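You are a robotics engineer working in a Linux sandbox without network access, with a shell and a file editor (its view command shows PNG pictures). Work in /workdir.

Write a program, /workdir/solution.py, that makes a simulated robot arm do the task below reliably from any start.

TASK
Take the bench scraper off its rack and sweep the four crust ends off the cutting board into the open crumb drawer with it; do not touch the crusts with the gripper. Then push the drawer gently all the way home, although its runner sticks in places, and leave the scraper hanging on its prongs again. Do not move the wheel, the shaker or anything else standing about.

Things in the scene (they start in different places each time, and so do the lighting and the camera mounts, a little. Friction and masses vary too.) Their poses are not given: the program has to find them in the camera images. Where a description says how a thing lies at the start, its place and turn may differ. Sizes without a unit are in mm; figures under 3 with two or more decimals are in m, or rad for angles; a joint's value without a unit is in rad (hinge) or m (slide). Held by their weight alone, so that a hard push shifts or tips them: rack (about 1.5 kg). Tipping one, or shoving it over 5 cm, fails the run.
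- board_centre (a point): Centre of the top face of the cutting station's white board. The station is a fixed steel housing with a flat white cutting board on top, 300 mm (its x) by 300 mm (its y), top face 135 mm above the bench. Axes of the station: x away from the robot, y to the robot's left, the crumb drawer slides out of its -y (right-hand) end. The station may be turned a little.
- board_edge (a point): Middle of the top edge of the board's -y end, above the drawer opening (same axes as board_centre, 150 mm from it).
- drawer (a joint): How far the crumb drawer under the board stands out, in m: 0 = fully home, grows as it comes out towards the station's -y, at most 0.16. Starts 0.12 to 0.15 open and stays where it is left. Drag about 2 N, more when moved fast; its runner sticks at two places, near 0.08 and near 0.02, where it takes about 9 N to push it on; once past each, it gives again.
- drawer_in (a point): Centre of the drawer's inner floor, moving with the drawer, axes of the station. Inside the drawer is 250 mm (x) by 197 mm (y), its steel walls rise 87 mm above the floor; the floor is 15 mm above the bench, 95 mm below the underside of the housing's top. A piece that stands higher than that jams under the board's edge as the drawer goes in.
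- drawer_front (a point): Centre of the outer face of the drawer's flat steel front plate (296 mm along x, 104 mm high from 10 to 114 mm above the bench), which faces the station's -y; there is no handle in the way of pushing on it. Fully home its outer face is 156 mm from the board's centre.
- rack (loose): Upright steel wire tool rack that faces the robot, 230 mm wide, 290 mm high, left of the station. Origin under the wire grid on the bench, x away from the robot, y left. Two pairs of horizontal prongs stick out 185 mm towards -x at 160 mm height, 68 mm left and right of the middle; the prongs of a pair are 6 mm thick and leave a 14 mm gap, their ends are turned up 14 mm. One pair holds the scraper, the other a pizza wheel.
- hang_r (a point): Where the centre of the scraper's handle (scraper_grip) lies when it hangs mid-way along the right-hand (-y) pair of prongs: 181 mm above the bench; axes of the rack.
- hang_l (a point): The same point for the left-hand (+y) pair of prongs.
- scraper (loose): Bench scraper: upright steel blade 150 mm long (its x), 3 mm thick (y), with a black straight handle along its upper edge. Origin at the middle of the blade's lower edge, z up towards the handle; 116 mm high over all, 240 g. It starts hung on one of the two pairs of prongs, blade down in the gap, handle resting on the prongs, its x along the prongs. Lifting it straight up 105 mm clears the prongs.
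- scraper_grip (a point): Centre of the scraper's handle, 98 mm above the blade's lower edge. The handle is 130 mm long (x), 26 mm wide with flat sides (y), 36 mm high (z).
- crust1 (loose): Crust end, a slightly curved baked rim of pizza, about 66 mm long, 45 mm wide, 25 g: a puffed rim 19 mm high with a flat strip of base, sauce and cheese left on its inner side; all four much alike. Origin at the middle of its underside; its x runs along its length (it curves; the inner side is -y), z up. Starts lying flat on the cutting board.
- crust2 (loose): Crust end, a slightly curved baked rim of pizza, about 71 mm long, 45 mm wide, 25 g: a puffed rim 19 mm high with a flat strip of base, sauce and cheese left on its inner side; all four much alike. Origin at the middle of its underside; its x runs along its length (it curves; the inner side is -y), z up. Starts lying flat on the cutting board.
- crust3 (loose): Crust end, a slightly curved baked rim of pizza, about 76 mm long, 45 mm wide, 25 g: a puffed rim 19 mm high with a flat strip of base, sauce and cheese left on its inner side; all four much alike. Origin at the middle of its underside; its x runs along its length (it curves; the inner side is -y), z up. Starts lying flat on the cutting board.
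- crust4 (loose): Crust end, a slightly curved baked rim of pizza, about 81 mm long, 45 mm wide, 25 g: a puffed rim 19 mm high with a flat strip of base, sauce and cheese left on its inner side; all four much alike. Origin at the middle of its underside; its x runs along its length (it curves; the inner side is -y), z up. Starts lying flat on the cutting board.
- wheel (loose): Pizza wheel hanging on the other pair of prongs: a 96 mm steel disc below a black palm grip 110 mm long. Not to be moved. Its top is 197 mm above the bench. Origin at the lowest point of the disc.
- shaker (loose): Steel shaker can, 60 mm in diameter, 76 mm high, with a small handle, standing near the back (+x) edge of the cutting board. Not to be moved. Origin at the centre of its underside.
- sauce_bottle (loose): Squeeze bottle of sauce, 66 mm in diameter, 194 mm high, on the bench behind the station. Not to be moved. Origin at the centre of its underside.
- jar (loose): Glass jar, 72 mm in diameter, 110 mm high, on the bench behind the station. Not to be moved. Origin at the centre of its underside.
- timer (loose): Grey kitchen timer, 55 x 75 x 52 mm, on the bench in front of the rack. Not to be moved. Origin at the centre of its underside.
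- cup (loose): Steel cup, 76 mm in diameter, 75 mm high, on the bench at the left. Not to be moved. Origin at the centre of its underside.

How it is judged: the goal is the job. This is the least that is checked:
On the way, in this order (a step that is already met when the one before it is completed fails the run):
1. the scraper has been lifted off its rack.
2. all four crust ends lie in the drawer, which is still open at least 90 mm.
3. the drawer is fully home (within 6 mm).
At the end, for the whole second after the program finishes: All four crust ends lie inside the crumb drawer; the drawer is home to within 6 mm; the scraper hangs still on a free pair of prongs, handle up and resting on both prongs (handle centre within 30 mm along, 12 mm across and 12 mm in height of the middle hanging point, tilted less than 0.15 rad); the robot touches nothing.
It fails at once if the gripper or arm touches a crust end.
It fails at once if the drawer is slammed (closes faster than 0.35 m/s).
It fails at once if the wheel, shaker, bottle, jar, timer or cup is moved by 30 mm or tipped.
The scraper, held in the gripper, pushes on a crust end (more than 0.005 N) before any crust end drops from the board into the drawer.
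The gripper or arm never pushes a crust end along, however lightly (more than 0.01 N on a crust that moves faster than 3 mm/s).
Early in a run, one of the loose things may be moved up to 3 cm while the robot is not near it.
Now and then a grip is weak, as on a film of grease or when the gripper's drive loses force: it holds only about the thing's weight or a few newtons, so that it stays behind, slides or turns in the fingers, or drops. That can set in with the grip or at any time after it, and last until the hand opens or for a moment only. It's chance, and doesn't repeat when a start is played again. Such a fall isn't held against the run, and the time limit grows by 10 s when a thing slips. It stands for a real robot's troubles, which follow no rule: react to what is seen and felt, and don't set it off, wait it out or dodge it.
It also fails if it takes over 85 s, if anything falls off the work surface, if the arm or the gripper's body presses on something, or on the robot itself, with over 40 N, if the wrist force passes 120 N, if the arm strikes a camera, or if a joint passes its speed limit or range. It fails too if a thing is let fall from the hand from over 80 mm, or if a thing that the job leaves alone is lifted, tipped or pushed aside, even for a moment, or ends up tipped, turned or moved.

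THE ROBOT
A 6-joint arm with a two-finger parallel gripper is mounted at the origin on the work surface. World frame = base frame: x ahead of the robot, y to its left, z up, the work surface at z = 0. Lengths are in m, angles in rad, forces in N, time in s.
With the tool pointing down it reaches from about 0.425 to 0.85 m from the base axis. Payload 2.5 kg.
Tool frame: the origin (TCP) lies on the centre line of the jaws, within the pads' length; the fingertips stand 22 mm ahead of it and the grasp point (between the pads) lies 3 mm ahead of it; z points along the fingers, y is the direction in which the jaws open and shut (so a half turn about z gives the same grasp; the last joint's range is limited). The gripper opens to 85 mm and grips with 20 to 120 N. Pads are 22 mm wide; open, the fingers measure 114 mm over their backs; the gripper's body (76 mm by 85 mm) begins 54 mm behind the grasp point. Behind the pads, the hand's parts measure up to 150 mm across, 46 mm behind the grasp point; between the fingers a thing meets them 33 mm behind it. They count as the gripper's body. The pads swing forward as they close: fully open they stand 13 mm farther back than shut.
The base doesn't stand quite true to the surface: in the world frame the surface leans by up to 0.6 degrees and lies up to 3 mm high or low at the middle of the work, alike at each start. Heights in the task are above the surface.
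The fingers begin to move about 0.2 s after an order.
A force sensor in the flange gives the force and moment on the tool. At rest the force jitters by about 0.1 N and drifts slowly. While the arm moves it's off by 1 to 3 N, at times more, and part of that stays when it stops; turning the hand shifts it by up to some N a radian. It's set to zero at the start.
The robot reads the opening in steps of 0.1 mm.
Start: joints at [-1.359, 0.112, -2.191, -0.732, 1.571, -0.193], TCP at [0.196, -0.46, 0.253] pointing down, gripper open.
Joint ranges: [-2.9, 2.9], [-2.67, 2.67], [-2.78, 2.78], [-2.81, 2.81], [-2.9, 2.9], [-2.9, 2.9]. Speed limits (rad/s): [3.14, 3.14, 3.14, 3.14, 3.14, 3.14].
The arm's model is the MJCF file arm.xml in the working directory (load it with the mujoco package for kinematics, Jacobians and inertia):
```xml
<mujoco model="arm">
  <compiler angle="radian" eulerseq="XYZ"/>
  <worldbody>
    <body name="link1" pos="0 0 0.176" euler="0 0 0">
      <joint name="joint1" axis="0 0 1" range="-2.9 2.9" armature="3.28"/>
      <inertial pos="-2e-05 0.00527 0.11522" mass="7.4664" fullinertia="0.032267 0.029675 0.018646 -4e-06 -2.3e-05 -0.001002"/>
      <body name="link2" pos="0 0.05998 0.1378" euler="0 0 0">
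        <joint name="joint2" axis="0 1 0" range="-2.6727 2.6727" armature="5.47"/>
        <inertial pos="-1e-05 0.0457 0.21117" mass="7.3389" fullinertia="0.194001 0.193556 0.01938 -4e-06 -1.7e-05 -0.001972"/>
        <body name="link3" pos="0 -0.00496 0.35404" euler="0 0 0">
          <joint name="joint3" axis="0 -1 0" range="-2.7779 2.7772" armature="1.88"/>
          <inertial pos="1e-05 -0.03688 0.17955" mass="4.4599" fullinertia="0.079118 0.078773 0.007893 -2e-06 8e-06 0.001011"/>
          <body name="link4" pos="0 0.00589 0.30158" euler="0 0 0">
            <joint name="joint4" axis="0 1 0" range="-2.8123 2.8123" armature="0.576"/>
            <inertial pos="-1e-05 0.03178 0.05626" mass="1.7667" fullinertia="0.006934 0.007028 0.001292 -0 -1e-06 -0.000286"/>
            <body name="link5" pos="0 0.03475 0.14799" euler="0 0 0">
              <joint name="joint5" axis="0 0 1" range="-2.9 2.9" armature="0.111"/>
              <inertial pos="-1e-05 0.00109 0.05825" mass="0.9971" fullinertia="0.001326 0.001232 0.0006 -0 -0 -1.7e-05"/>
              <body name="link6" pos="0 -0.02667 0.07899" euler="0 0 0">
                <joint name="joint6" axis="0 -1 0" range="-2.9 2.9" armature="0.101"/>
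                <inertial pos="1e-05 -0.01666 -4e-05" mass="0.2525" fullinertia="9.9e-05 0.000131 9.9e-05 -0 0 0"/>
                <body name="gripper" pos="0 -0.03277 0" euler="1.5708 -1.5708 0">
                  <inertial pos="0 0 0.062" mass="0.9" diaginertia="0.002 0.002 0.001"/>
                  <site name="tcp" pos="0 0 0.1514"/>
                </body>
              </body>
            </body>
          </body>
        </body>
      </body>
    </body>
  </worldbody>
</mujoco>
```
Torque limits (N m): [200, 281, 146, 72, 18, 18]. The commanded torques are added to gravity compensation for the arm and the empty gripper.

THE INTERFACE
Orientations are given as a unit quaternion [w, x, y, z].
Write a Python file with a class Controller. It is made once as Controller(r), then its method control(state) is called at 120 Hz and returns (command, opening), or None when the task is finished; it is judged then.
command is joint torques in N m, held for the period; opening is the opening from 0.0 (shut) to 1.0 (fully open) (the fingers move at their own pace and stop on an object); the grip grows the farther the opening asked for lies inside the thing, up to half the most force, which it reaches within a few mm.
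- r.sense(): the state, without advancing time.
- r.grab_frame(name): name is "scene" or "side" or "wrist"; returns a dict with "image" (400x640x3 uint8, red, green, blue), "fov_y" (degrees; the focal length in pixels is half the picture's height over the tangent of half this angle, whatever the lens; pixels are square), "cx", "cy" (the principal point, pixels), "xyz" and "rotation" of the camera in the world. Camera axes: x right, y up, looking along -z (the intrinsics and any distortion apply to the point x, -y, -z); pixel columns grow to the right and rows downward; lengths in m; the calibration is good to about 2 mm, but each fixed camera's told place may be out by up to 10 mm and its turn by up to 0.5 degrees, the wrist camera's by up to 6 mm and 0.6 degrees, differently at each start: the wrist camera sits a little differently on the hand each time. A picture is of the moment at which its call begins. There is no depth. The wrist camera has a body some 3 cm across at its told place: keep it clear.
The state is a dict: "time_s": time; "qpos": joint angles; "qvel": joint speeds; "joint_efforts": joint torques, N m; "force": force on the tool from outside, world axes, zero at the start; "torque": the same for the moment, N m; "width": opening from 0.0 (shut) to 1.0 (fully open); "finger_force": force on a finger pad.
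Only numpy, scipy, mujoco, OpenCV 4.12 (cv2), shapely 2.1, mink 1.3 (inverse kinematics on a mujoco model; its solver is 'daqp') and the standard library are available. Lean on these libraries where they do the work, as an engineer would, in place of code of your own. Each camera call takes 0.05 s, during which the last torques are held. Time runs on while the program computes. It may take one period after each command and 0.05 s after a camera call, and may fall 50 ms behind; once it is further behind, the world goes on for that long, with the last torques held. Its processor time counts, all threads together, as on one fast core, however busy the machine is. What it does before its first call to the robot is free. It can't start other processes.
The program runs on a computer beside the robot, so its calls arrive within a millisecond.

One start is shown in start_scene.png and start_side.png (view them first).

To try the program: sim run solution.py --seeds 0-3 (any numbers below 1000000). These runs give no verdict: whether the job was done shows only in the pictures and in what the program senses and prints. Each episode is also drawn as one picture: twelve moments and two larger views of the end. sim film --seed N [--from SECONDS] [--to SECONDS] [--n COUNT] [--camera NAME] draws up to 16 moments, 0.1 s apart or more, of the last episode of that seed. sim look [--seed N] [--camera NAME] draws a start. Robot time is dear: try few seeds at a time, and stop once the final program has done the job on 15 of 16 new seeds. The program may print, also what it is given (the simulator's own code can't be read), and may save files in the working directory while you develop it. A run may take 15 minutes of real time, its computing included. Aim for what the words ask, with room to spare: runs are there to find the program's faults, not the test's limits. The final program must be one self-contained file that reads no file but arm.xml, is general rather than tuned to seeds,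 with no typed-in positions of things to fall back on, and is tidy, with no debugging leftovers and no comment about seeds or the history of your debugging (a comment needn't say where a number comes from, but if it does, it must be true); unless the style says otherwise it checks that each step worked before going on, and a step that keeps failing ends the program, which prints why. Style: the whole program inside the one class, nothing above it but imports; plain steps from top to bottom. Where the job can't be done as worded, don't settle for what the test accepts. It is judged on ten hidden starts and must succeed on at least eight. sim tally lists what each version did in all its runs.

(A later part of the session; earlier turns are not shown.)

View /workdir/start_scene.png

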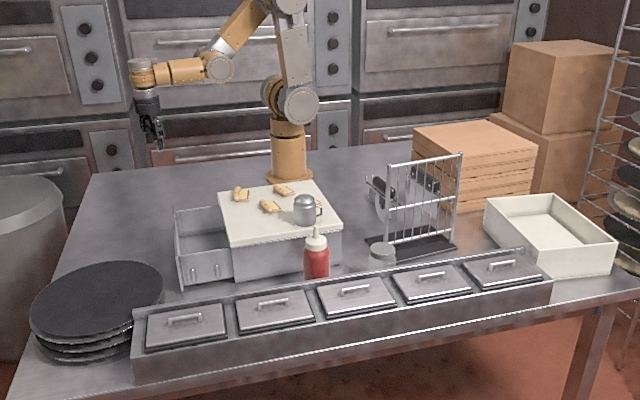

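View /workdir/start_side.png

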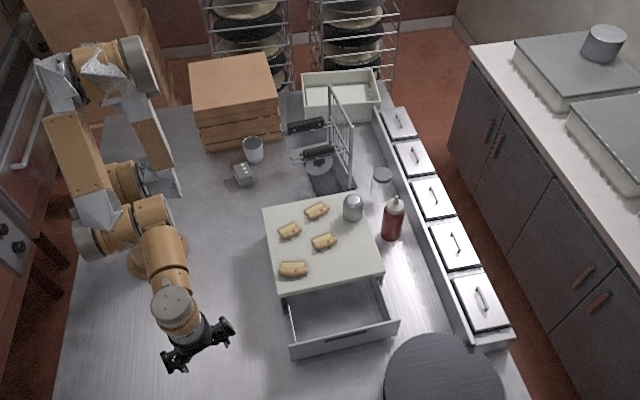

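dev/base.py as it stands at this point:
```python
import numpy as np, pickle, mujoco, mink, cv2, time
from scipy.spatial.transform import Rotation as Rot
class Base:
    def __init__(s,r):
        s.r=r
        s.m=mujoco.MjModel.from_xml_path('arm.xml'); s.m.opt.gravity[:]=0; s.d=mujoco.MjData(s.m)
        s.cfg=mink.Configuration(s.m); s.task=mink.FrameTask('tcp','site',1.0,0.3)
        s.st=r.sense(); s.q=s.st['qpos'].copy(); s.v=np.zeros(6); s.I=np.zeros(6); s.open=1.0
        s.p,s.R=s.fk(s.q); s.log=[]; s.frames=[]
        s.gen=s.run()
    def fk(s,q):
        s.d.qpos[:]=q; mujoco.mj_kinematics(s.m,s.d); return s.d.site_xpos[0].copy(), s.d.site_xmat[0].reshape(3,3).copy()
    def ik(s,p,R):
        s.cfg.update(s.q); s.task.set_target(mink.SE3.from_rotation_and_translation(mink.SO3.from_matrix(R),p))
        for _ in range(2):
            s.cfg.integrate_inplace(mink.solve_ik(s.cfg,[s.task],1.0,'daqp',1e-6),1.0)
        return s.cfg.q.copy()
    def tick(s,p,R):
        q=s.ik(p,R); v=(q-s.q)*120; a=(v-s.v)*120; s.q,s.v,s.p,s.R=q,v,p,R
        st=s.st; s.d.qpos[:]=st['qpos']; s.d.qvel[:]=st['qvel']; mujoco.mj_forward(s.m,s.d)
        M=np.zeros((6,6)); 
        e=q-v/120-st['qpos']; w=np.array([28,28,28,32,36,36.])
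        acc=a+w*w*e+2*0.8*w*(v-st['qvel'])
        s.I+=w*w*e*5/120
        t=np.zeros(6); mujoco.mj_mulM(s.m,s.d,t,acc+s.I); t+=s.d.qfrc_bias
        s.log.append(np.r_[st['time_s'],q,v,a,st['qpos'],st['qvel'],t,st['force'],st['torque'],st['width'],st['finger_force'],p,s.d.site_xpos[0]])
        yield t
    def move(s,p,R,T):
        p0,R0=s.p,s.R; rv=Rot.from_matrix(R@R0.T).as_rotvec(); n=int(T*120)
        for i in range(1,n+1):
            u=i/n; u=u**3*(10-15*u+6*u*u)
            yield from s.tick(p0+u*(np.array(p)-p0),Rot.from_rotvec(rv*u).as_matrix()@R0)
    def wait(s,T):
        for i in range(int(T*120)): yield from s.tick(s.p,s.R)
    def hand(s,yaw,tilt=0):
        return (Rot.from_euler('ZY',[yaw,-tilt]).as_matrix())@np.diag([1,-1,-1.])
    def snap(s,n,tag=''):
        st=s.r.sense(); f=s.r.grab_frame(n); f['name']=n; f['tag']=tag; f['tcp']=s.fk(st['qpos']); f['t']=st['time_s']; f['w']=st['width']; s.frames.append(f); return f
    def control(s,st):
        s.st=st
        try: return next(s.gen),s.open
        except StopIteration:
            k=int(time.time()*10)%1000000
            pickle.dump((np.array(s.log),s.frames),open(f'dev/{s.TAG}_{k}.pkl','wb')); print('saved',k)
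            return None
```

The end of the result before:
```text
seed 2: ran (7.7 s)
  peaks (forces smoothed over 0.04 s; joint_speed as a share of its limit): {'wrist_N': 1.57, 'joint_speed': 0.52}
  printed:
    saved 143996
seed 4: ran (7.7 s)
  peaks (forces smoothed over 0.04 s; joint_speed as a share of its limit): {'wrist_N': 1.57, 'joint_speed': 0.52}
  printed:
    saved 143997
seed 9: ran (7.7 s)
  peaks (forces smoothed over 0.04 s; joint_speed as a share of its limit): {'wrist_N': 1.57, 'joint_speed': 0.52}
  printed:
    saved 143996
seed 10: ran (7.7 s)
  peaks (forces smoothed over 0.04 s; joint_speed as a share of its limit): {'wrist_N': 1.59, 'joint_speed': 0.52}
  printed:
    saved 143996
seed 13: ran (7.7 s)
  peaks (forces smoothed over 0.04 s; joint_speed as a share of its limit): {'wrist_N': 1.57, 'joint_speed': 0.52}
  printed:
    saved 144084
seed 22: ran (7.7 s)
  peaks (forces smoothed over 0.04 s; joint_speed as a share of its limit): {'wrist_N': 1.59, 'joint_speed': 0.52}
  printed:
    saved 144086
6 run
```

```bash
cd /workdir; sed -i "s/k=int(time.time()\*10)%1000000/k=int(s.frames[0]['xyz'][0]*1e7)%100000/" dev/base.py; python -c "
import cv2,numpy as np,pickle,glob
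rows=[]
for p in sorted(glob.glob('dev/p2_*.pkl')):
  L,F=pickle.load(open(p,'rb')); rows.append(np.hstack([F[i]['image'][...,::-1] for i in (4,5,6)]))
cv2.imwrite('dev/o.png',np.vstack(rows))
cv2.imwrite('dev/o1.png',np.vstack([cv2.resize((255*(F[i]['image'][230:400,170:490,::-1]/255)**.6).astype('u1'),None,fx=5,fy=5,interpolation=cv2.INTER_CUBIC) for i in (2,4)]))
"
```

View /workdir/dev/o.png

View /workdir/dev/o1.png

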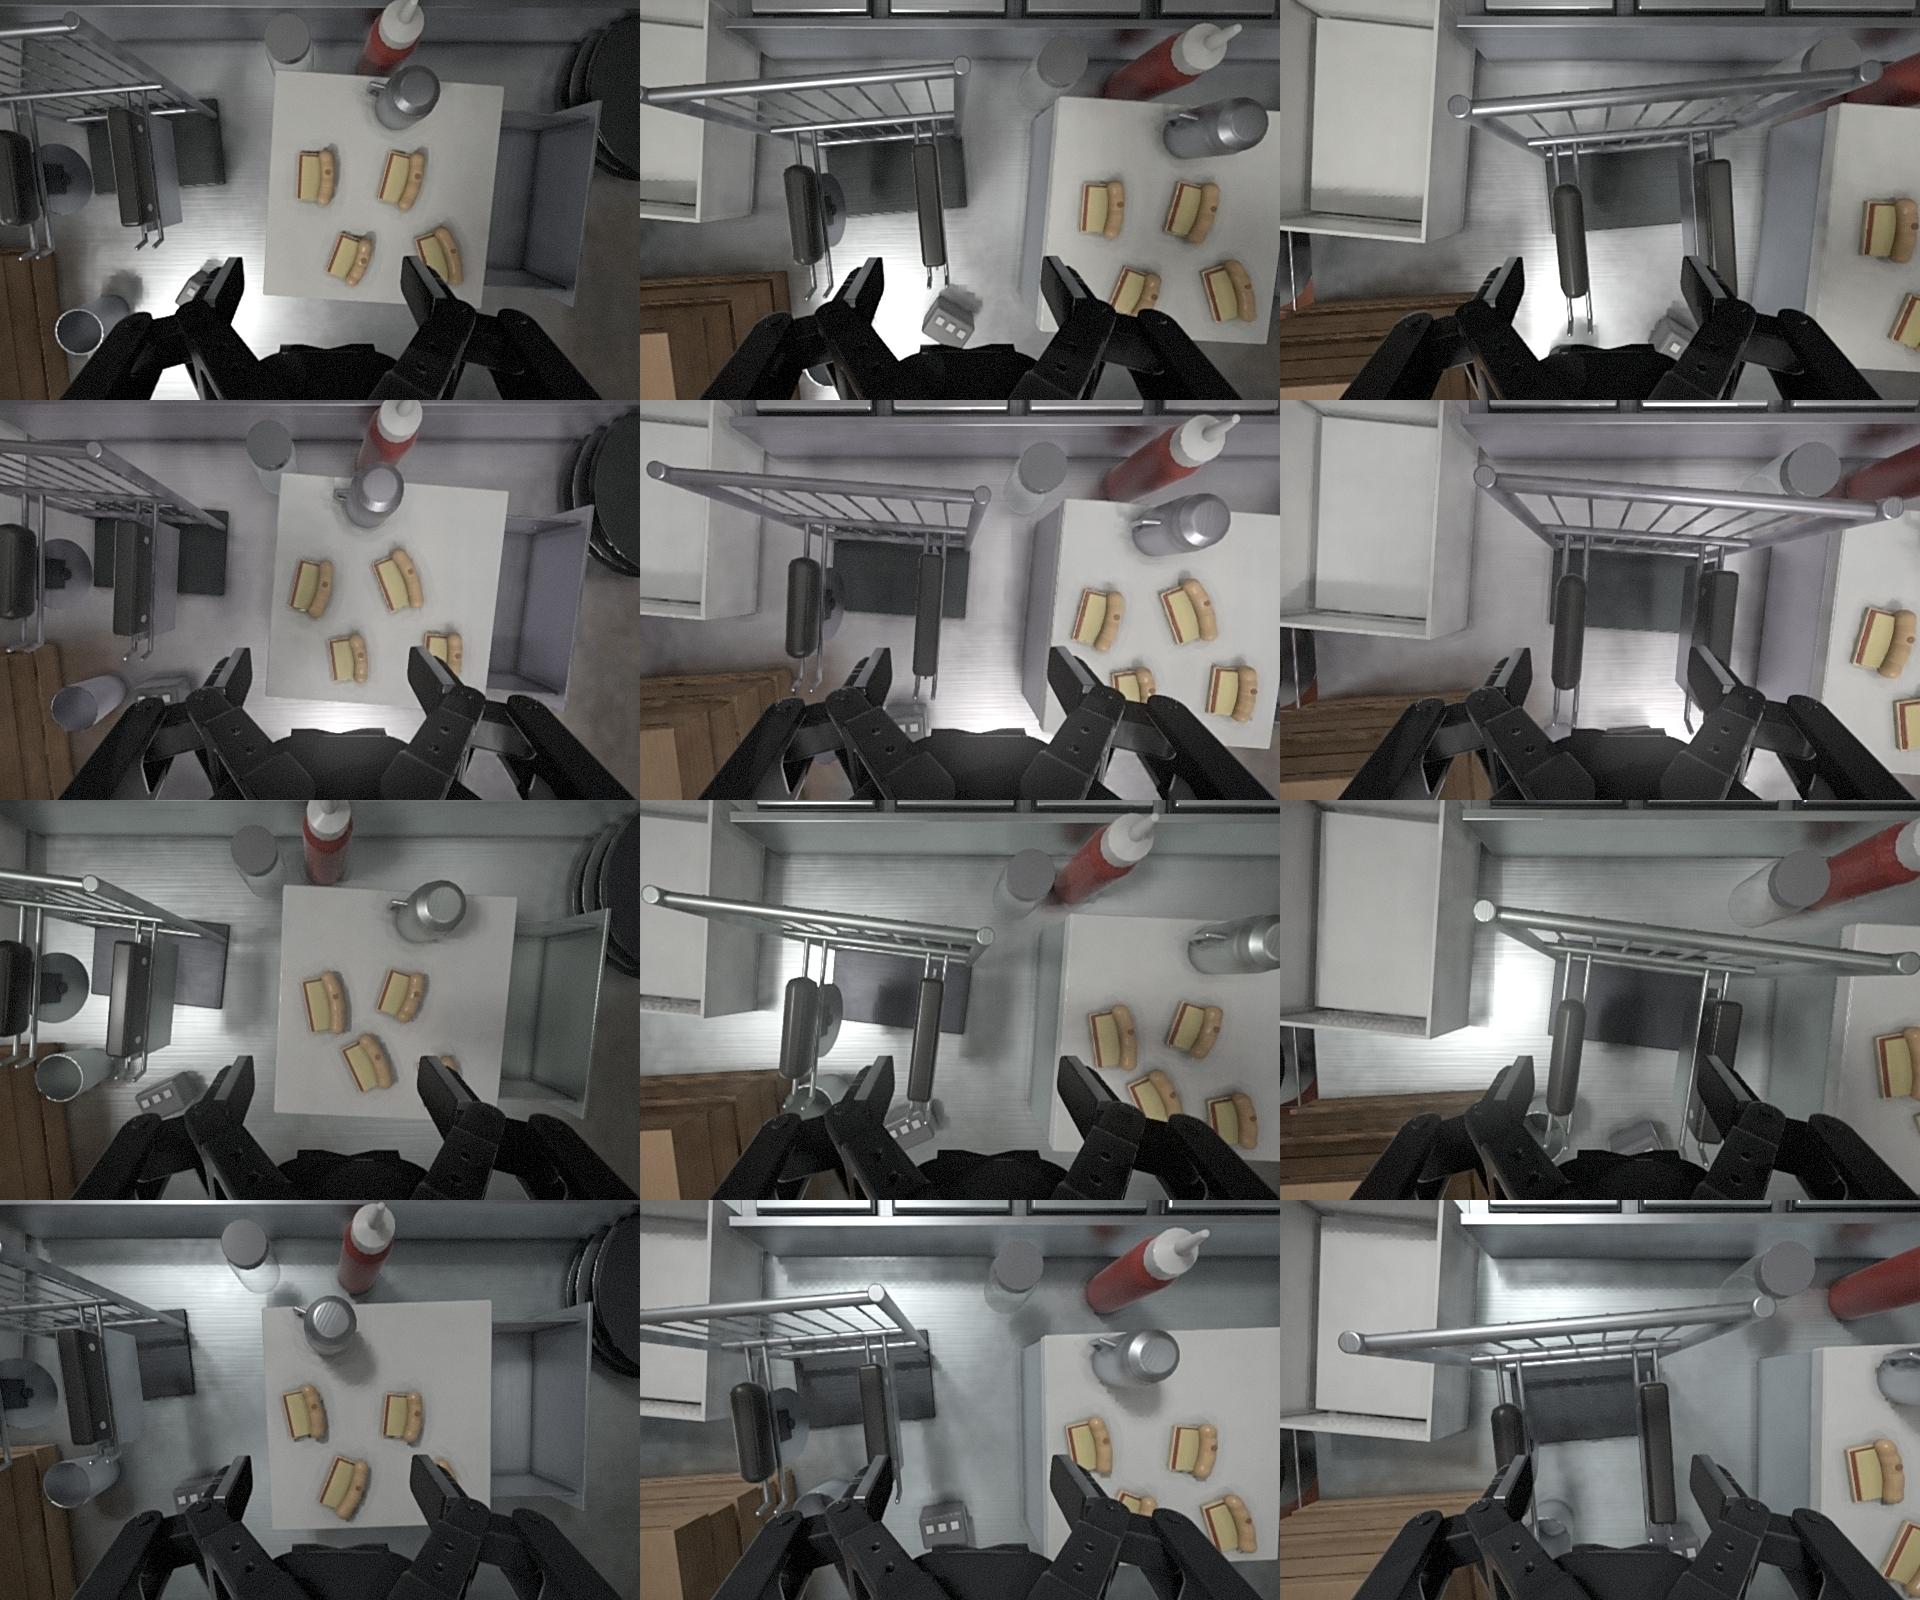

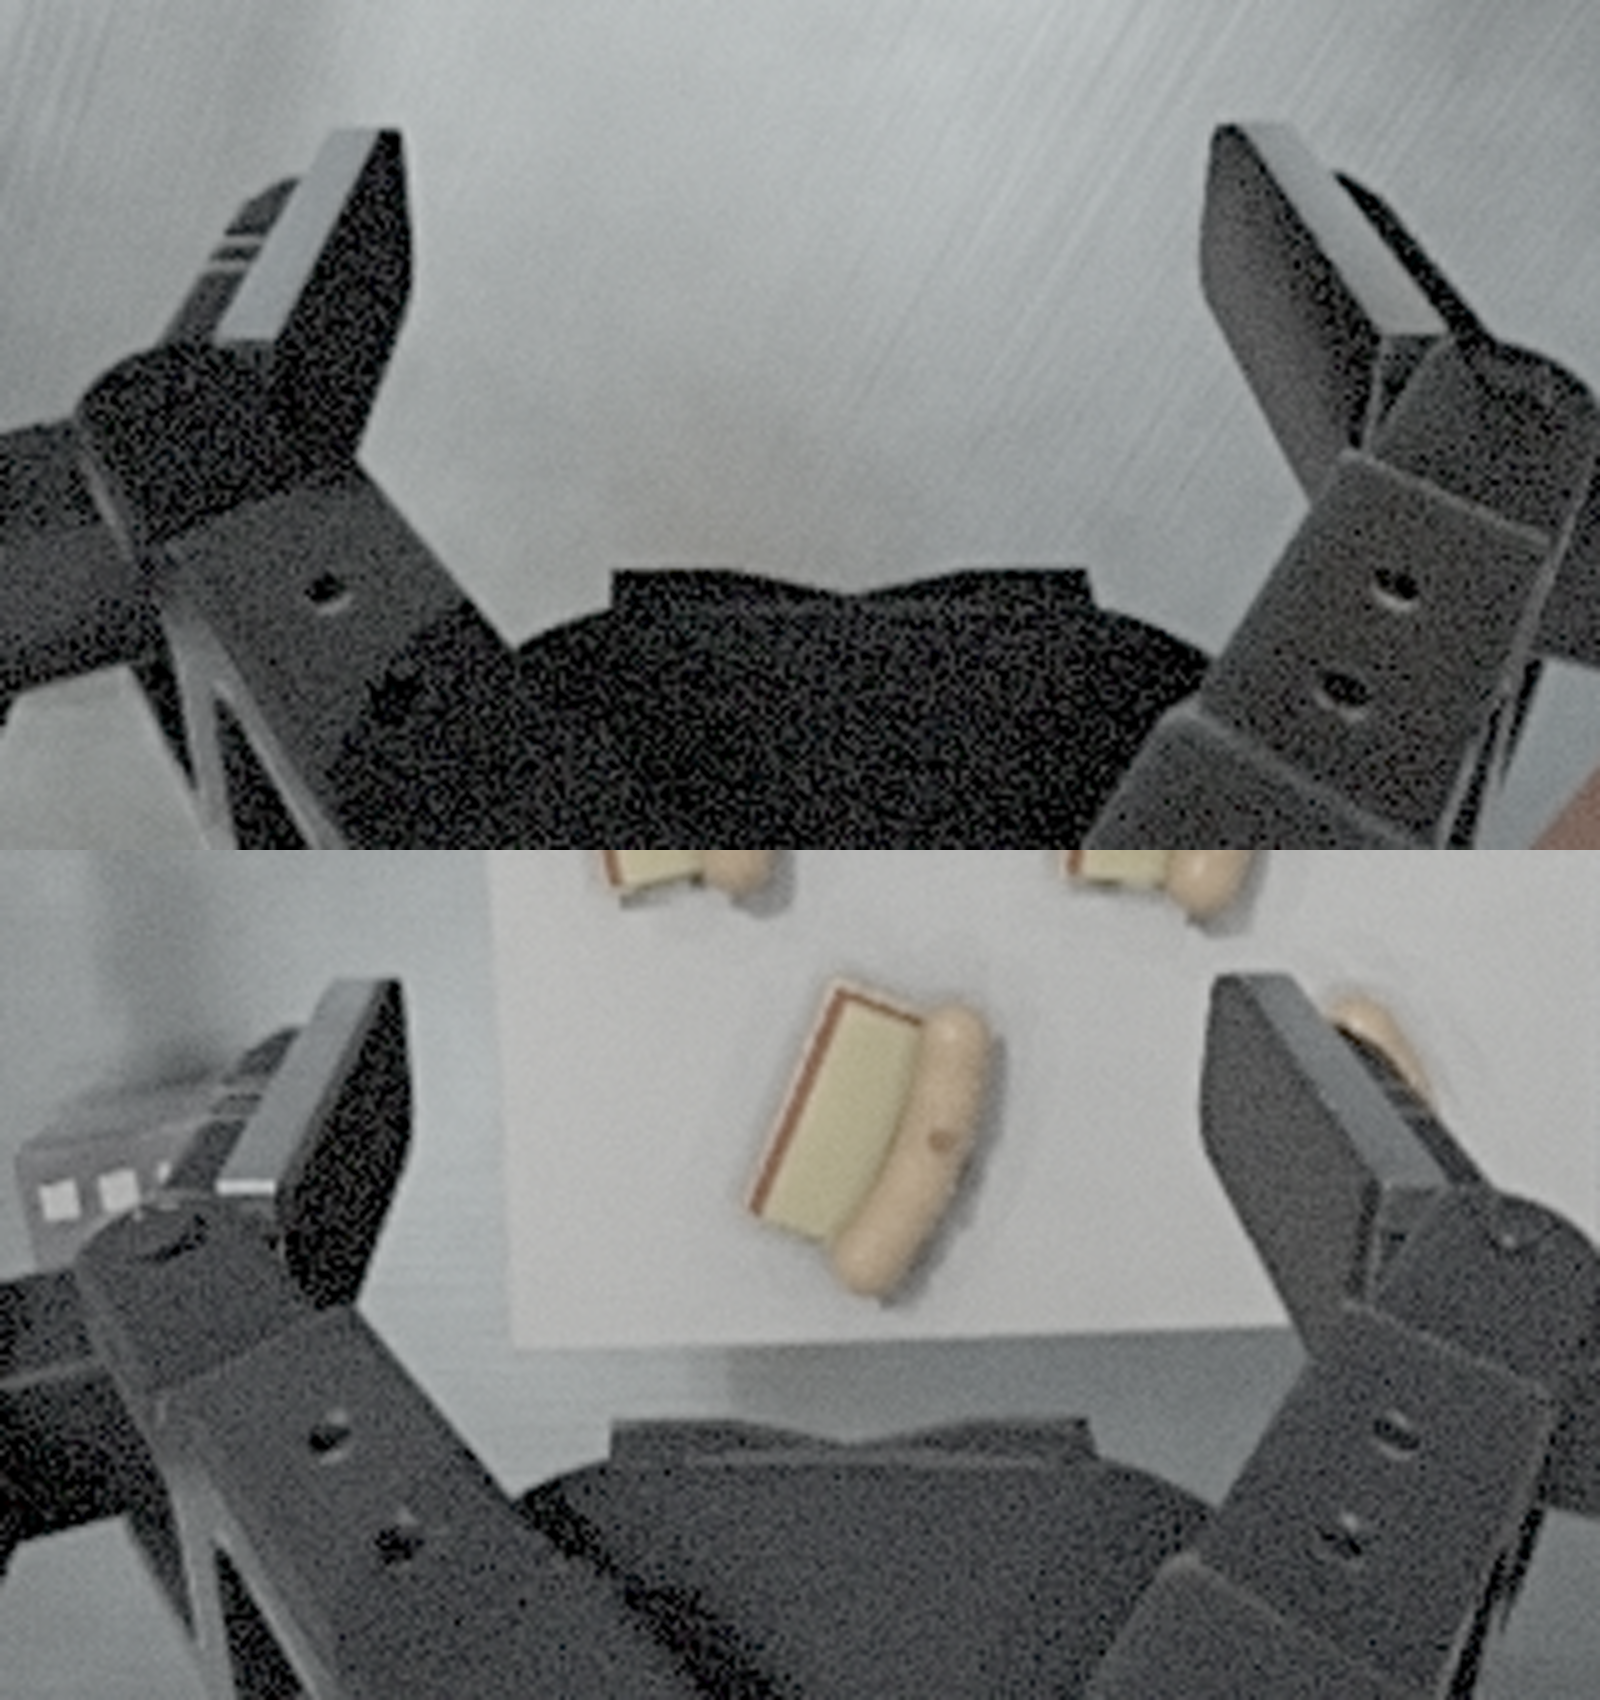

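```bash
cd /workdir; cat > dev/vis.py <<'E'
import numpy as np, cv2, pickle, glob, time
from scipy.spatial.transform import Rotation as Rot
from scipy.optimize import least_squares
np.set_printoptions(precision=4,suppress=True,linewidth=200)
def prep(f):
    f=dict(f); f['R']=Rot.from_quat(f['rotation'],scalar_first=True).as_matrix(); f['f']=200/np.tan(np.radians(f['fov_y'])/2)
    f['g']=cv2.GaussianBlur(np.log(f['image'].astype('f4').mean(2)+20),(0,0),0.7); return f
def proj(v,P,e):
    c=((P-v['xyz'])@v['R']-e[:3])@cv2.Rodrigues(np.array(e[3:6],float))[0]
    return np.stack([v['cx']-v['f']*c[...,0]/c[...,2],v['cy']+v['f']*c[...,1]/c[...,2]],-1)
def ray(v,uv,e):
    d=np.array([(uv[0]-v['cx'])/v['f'],-(uv[1]-v['cy'])/v['f'],-1]); return v['xyz']+v['R']@e[:3], v['R']@cv2.Rodrigues(np.array(e[3:6],float))[0]@d
def place(pose,P):
    c,s=np.cos(pose[3]),np.sin(pose[3]); return P@np.array([[c,s,0],[-s,c,0],[0,0,1]])+pose[:3]
def loop(P): P=np.array(P,float); return np.stack([P,np.roll(P,-1,0)],1)
def rect(x0,x1,y0,y1,z): return loop([[x0,y0,z],[x1,y0,z],[x1,y1,z],[x0,y1,z]])
def fit(model,x0,sig,radii,draw=None):
    x0=np.array(x0,float); sig=np.array(sig,float); z=np.zeros(len(x0))
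    for rad in radii:
        obs=[]
        for v,S,pol,rows in model(x0+z*sig):
            d=S[:,1]-S[:,0]; L=np.linalg.norm(d,axis=1); n=np.maximum(2,(L/4).astype(int))
            k=np.repeat(np.arange(len(S)),n); t=np.concatenate([(np.arange(i)+.5)/i for i in n])[:,None]
            p=S[k,0]+t*d[k]; nr=(d/L[:,None])[k][:,::-1]*[-1,1]
            o=np.arange(-rad-.5,rad+.51,.5); g=(p[:,None]+o[:,None]*nr[:,None]).astype('f4')
            pr=cv2.remap(v['g'],g,None,cv2.INTER_CUBIC); dg=pr[:,:-2]-pr[:,2:]
            dg=dg*pol if pol else abs(dg)
            j=(dg*(1-.4*(o[1:-1]/rad)**2)).argmax(1); jj=j.clip(1,dg.shape[1]-2); i=np.arange(len(j))
            a,b,c=dg[i,jj-1],dg[i,jj],dg[i,jj+1]; off=o[1:-1][jj]+.5*np.clip((a-c)/(2*np.minimum(a-2*b+c,-1e-6)),-1,1)
            w=np.clip(b/.06,0,1)*(j==jj)*(p[:,0]>rad)*(p[:,0]<639-rad)*(p[:,1]>rad)*(p[:,1]<rows)
            obs.append((k,t,nr,p+off[:,None]*nr,w))
        def res(z):
            r=[w*((S[k,0]*(1-t)+S[k,1]*t-q)*nr).sum(1) for (v,S,_,_),(k,t,nr,q,w) in zip(model(x0+z*sig),obs)]
            r=np.concatenate(r); c=.15*rad+.2
            return np.r_[np.sign(r)*c*np.sqrt(np.log1p((r/c)**2)),z]
        o=least_squares(res,z,max_nfev=12); z=o.x
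    W=np.concatenate([ob[4] for ob in obs]); r=o.fun[:len(W)]
    if draw is not None:
        for (v,S,_,_),ob in zip(model(x0+z*sig),obs):
            im=draw.setdefault(id(v),cv2.resize(v['image'][...,::-1],None,fx=2,fy=2,interpolation=cv2.INTER_CUBIC))
            for s in S: cv2.line(im,*[tuple(((q+.5)*2*16-8).astype(int)) for q in s],(0,255,0),1,cv2.LINE_AA,4)
            for q,w in zip(ob[3],ob[4]):
                if w>.3: cv2.circle(im,tuple(((q+.5)*2-.5).round().astype(int)),1,(0,0,255),-1)
    return x0+z*sig,(W*(abs(r)<.5)).mean(),np.sqrt(np.median(r[W>.5]**2))
def topdown(v,e,pose,half,res):
    a=np.arange(-half,half+1e-9,res); G=np.stack(np.meshgrid(a,a,[0.],indexing='ij'),-1)[:,:,0]
    return proj(v,place(pose,G),e).astype('f4'),a
def search(v,e,centre,S,half,res):
    best=(-1e9,)
    for yaw in np.arange(-.3,.31,.03):
        m,a=topdown(v,e,np.r_[centre,yaw],half,res); g=cv2.GaussianBlur(cv2.remap(v['g'],m,None,1,borderMode=1),(0,0),1)
        gx=np.clip(abs(cv2.Sobel(g,-1,0,1)),0,.3); gy=np.clip(abs(cv2.Sobel(g,-1,1,0)),0,.3)
        n=int(round(.3/res))+1; T=np.zeros((n,n),'f4'); T[[0,-1]]=1
        sc=cv2.matchTemplate(gx-gy,T-T.T,cv2.TM_CCORR); i,j=np.unravel_index(sc.argmax(),sc.shape)
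        best=max(best,(sc.max(),*place(np.r_[centre,yaw],np.array([a[i]+.15,a[j]+.15,0])),yaw))
    return np.array(best[1:]),best[0]
E
cat > dev/t1.py <<'E'
from vis import *
B=rect(-.15,.15,-.15,.15,0)
out={}
for p in sorted(glob.glob('p2_*.pkl')):
    L,F=pickle.load(open(p,'rb')); V=[prep(f) for f in F]; e0=np.zeros(6)
    t=time.time();b,sc=search(V[0],e0,[.6,0,.135],B,.35,.004); print('side',b,sc,time.time()-t)
    b,sc=search(V[4],e0,b[:3],B,.2,.003); print('wr',b,sc)
    D={}
    for k1 in (1e-9,):
      def model(x):
        Rt=cv2.Rodrigues(np.r_[x[10:12],0])[0]
        return [(v,proj(v,place(x[6:10],B@Rt.T),x[:6]),0,250) for v in V[3:7]]
      t=time.time();x,q,r=fit(model,np.r_[e0,b,0,0],[.004]*3+[.007]*3+[.02,.02,.004,.05,.007,.007],[8,5,3,2,2],D); print(x,q,r,time.time()-t)
    out[p]=x
    ims=list(D.values()); cv2.imwrite('o.png',np.vstack([np.hstack(ims[:2]),np.hstack(ims[2:])]))
pickle.dump(out,open('cal.pkl','wb'))
E
cd dev; python t1.py
```

View /workdir/dev/o.png

```text
side [ 0.5548 -0.1003  0.135  -0.09  ] 61.98758 0.03601408004760742
wr [ 0.5585 -0.1056  0.135  -0.06  ] 56.198982
[ 0.0052  0.0021  0.0042  0.0027 -0.0017 -0.0052  0.5586 -0.1134  0.1302 -0.0706  0.0078 -0.0067] 0.4057063 0.1481200275064942 0.13533854484558105
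side [ 0.5447 -0.1235  0.135  -0.09  ] 68.81642 0.027846574783325195
wr [ 0.5528 -0.1112  0.135  -0.09  ] 62.731926
[ 0.0022 -0.0023  0.0048  0.0037  0.0021 -0.0076  0.55   -0.114   0.1294 -0.0846  0.0077 -0.0034] 0.39408386 0.19205225624120648 0.16730761528015137
side [ 0.5244 -0.1237  0.135  -0.06  ] 55.817978 0.030249595642089844
wr [ 0.5377 -0.1205  0.135  -0.06  ] 73.97346
[ 0.0002 -0.0007  0.0014  0.0003  0.006   0.0041  0.5361 -0.1192  0.1335 -0.0461  0.0085 -0.0099] 0.36210003 0.1815418997986257 0.16136598587036133
side [ 0.5149 -0.0986  0.135   0.03  ] 61.485603 0.03295755386352539
wr [ 0.5251 -0.1033  0.135   0.03  ] 57.41381
[ 0.0003  0.0017  0.0038 -0.003   0.001  -0.0049  0.5225 -0.1041  0.1315  0.0303  0.007  -0.0063] 0.41622043 0.13229532060359128 0.12192153930664062
```

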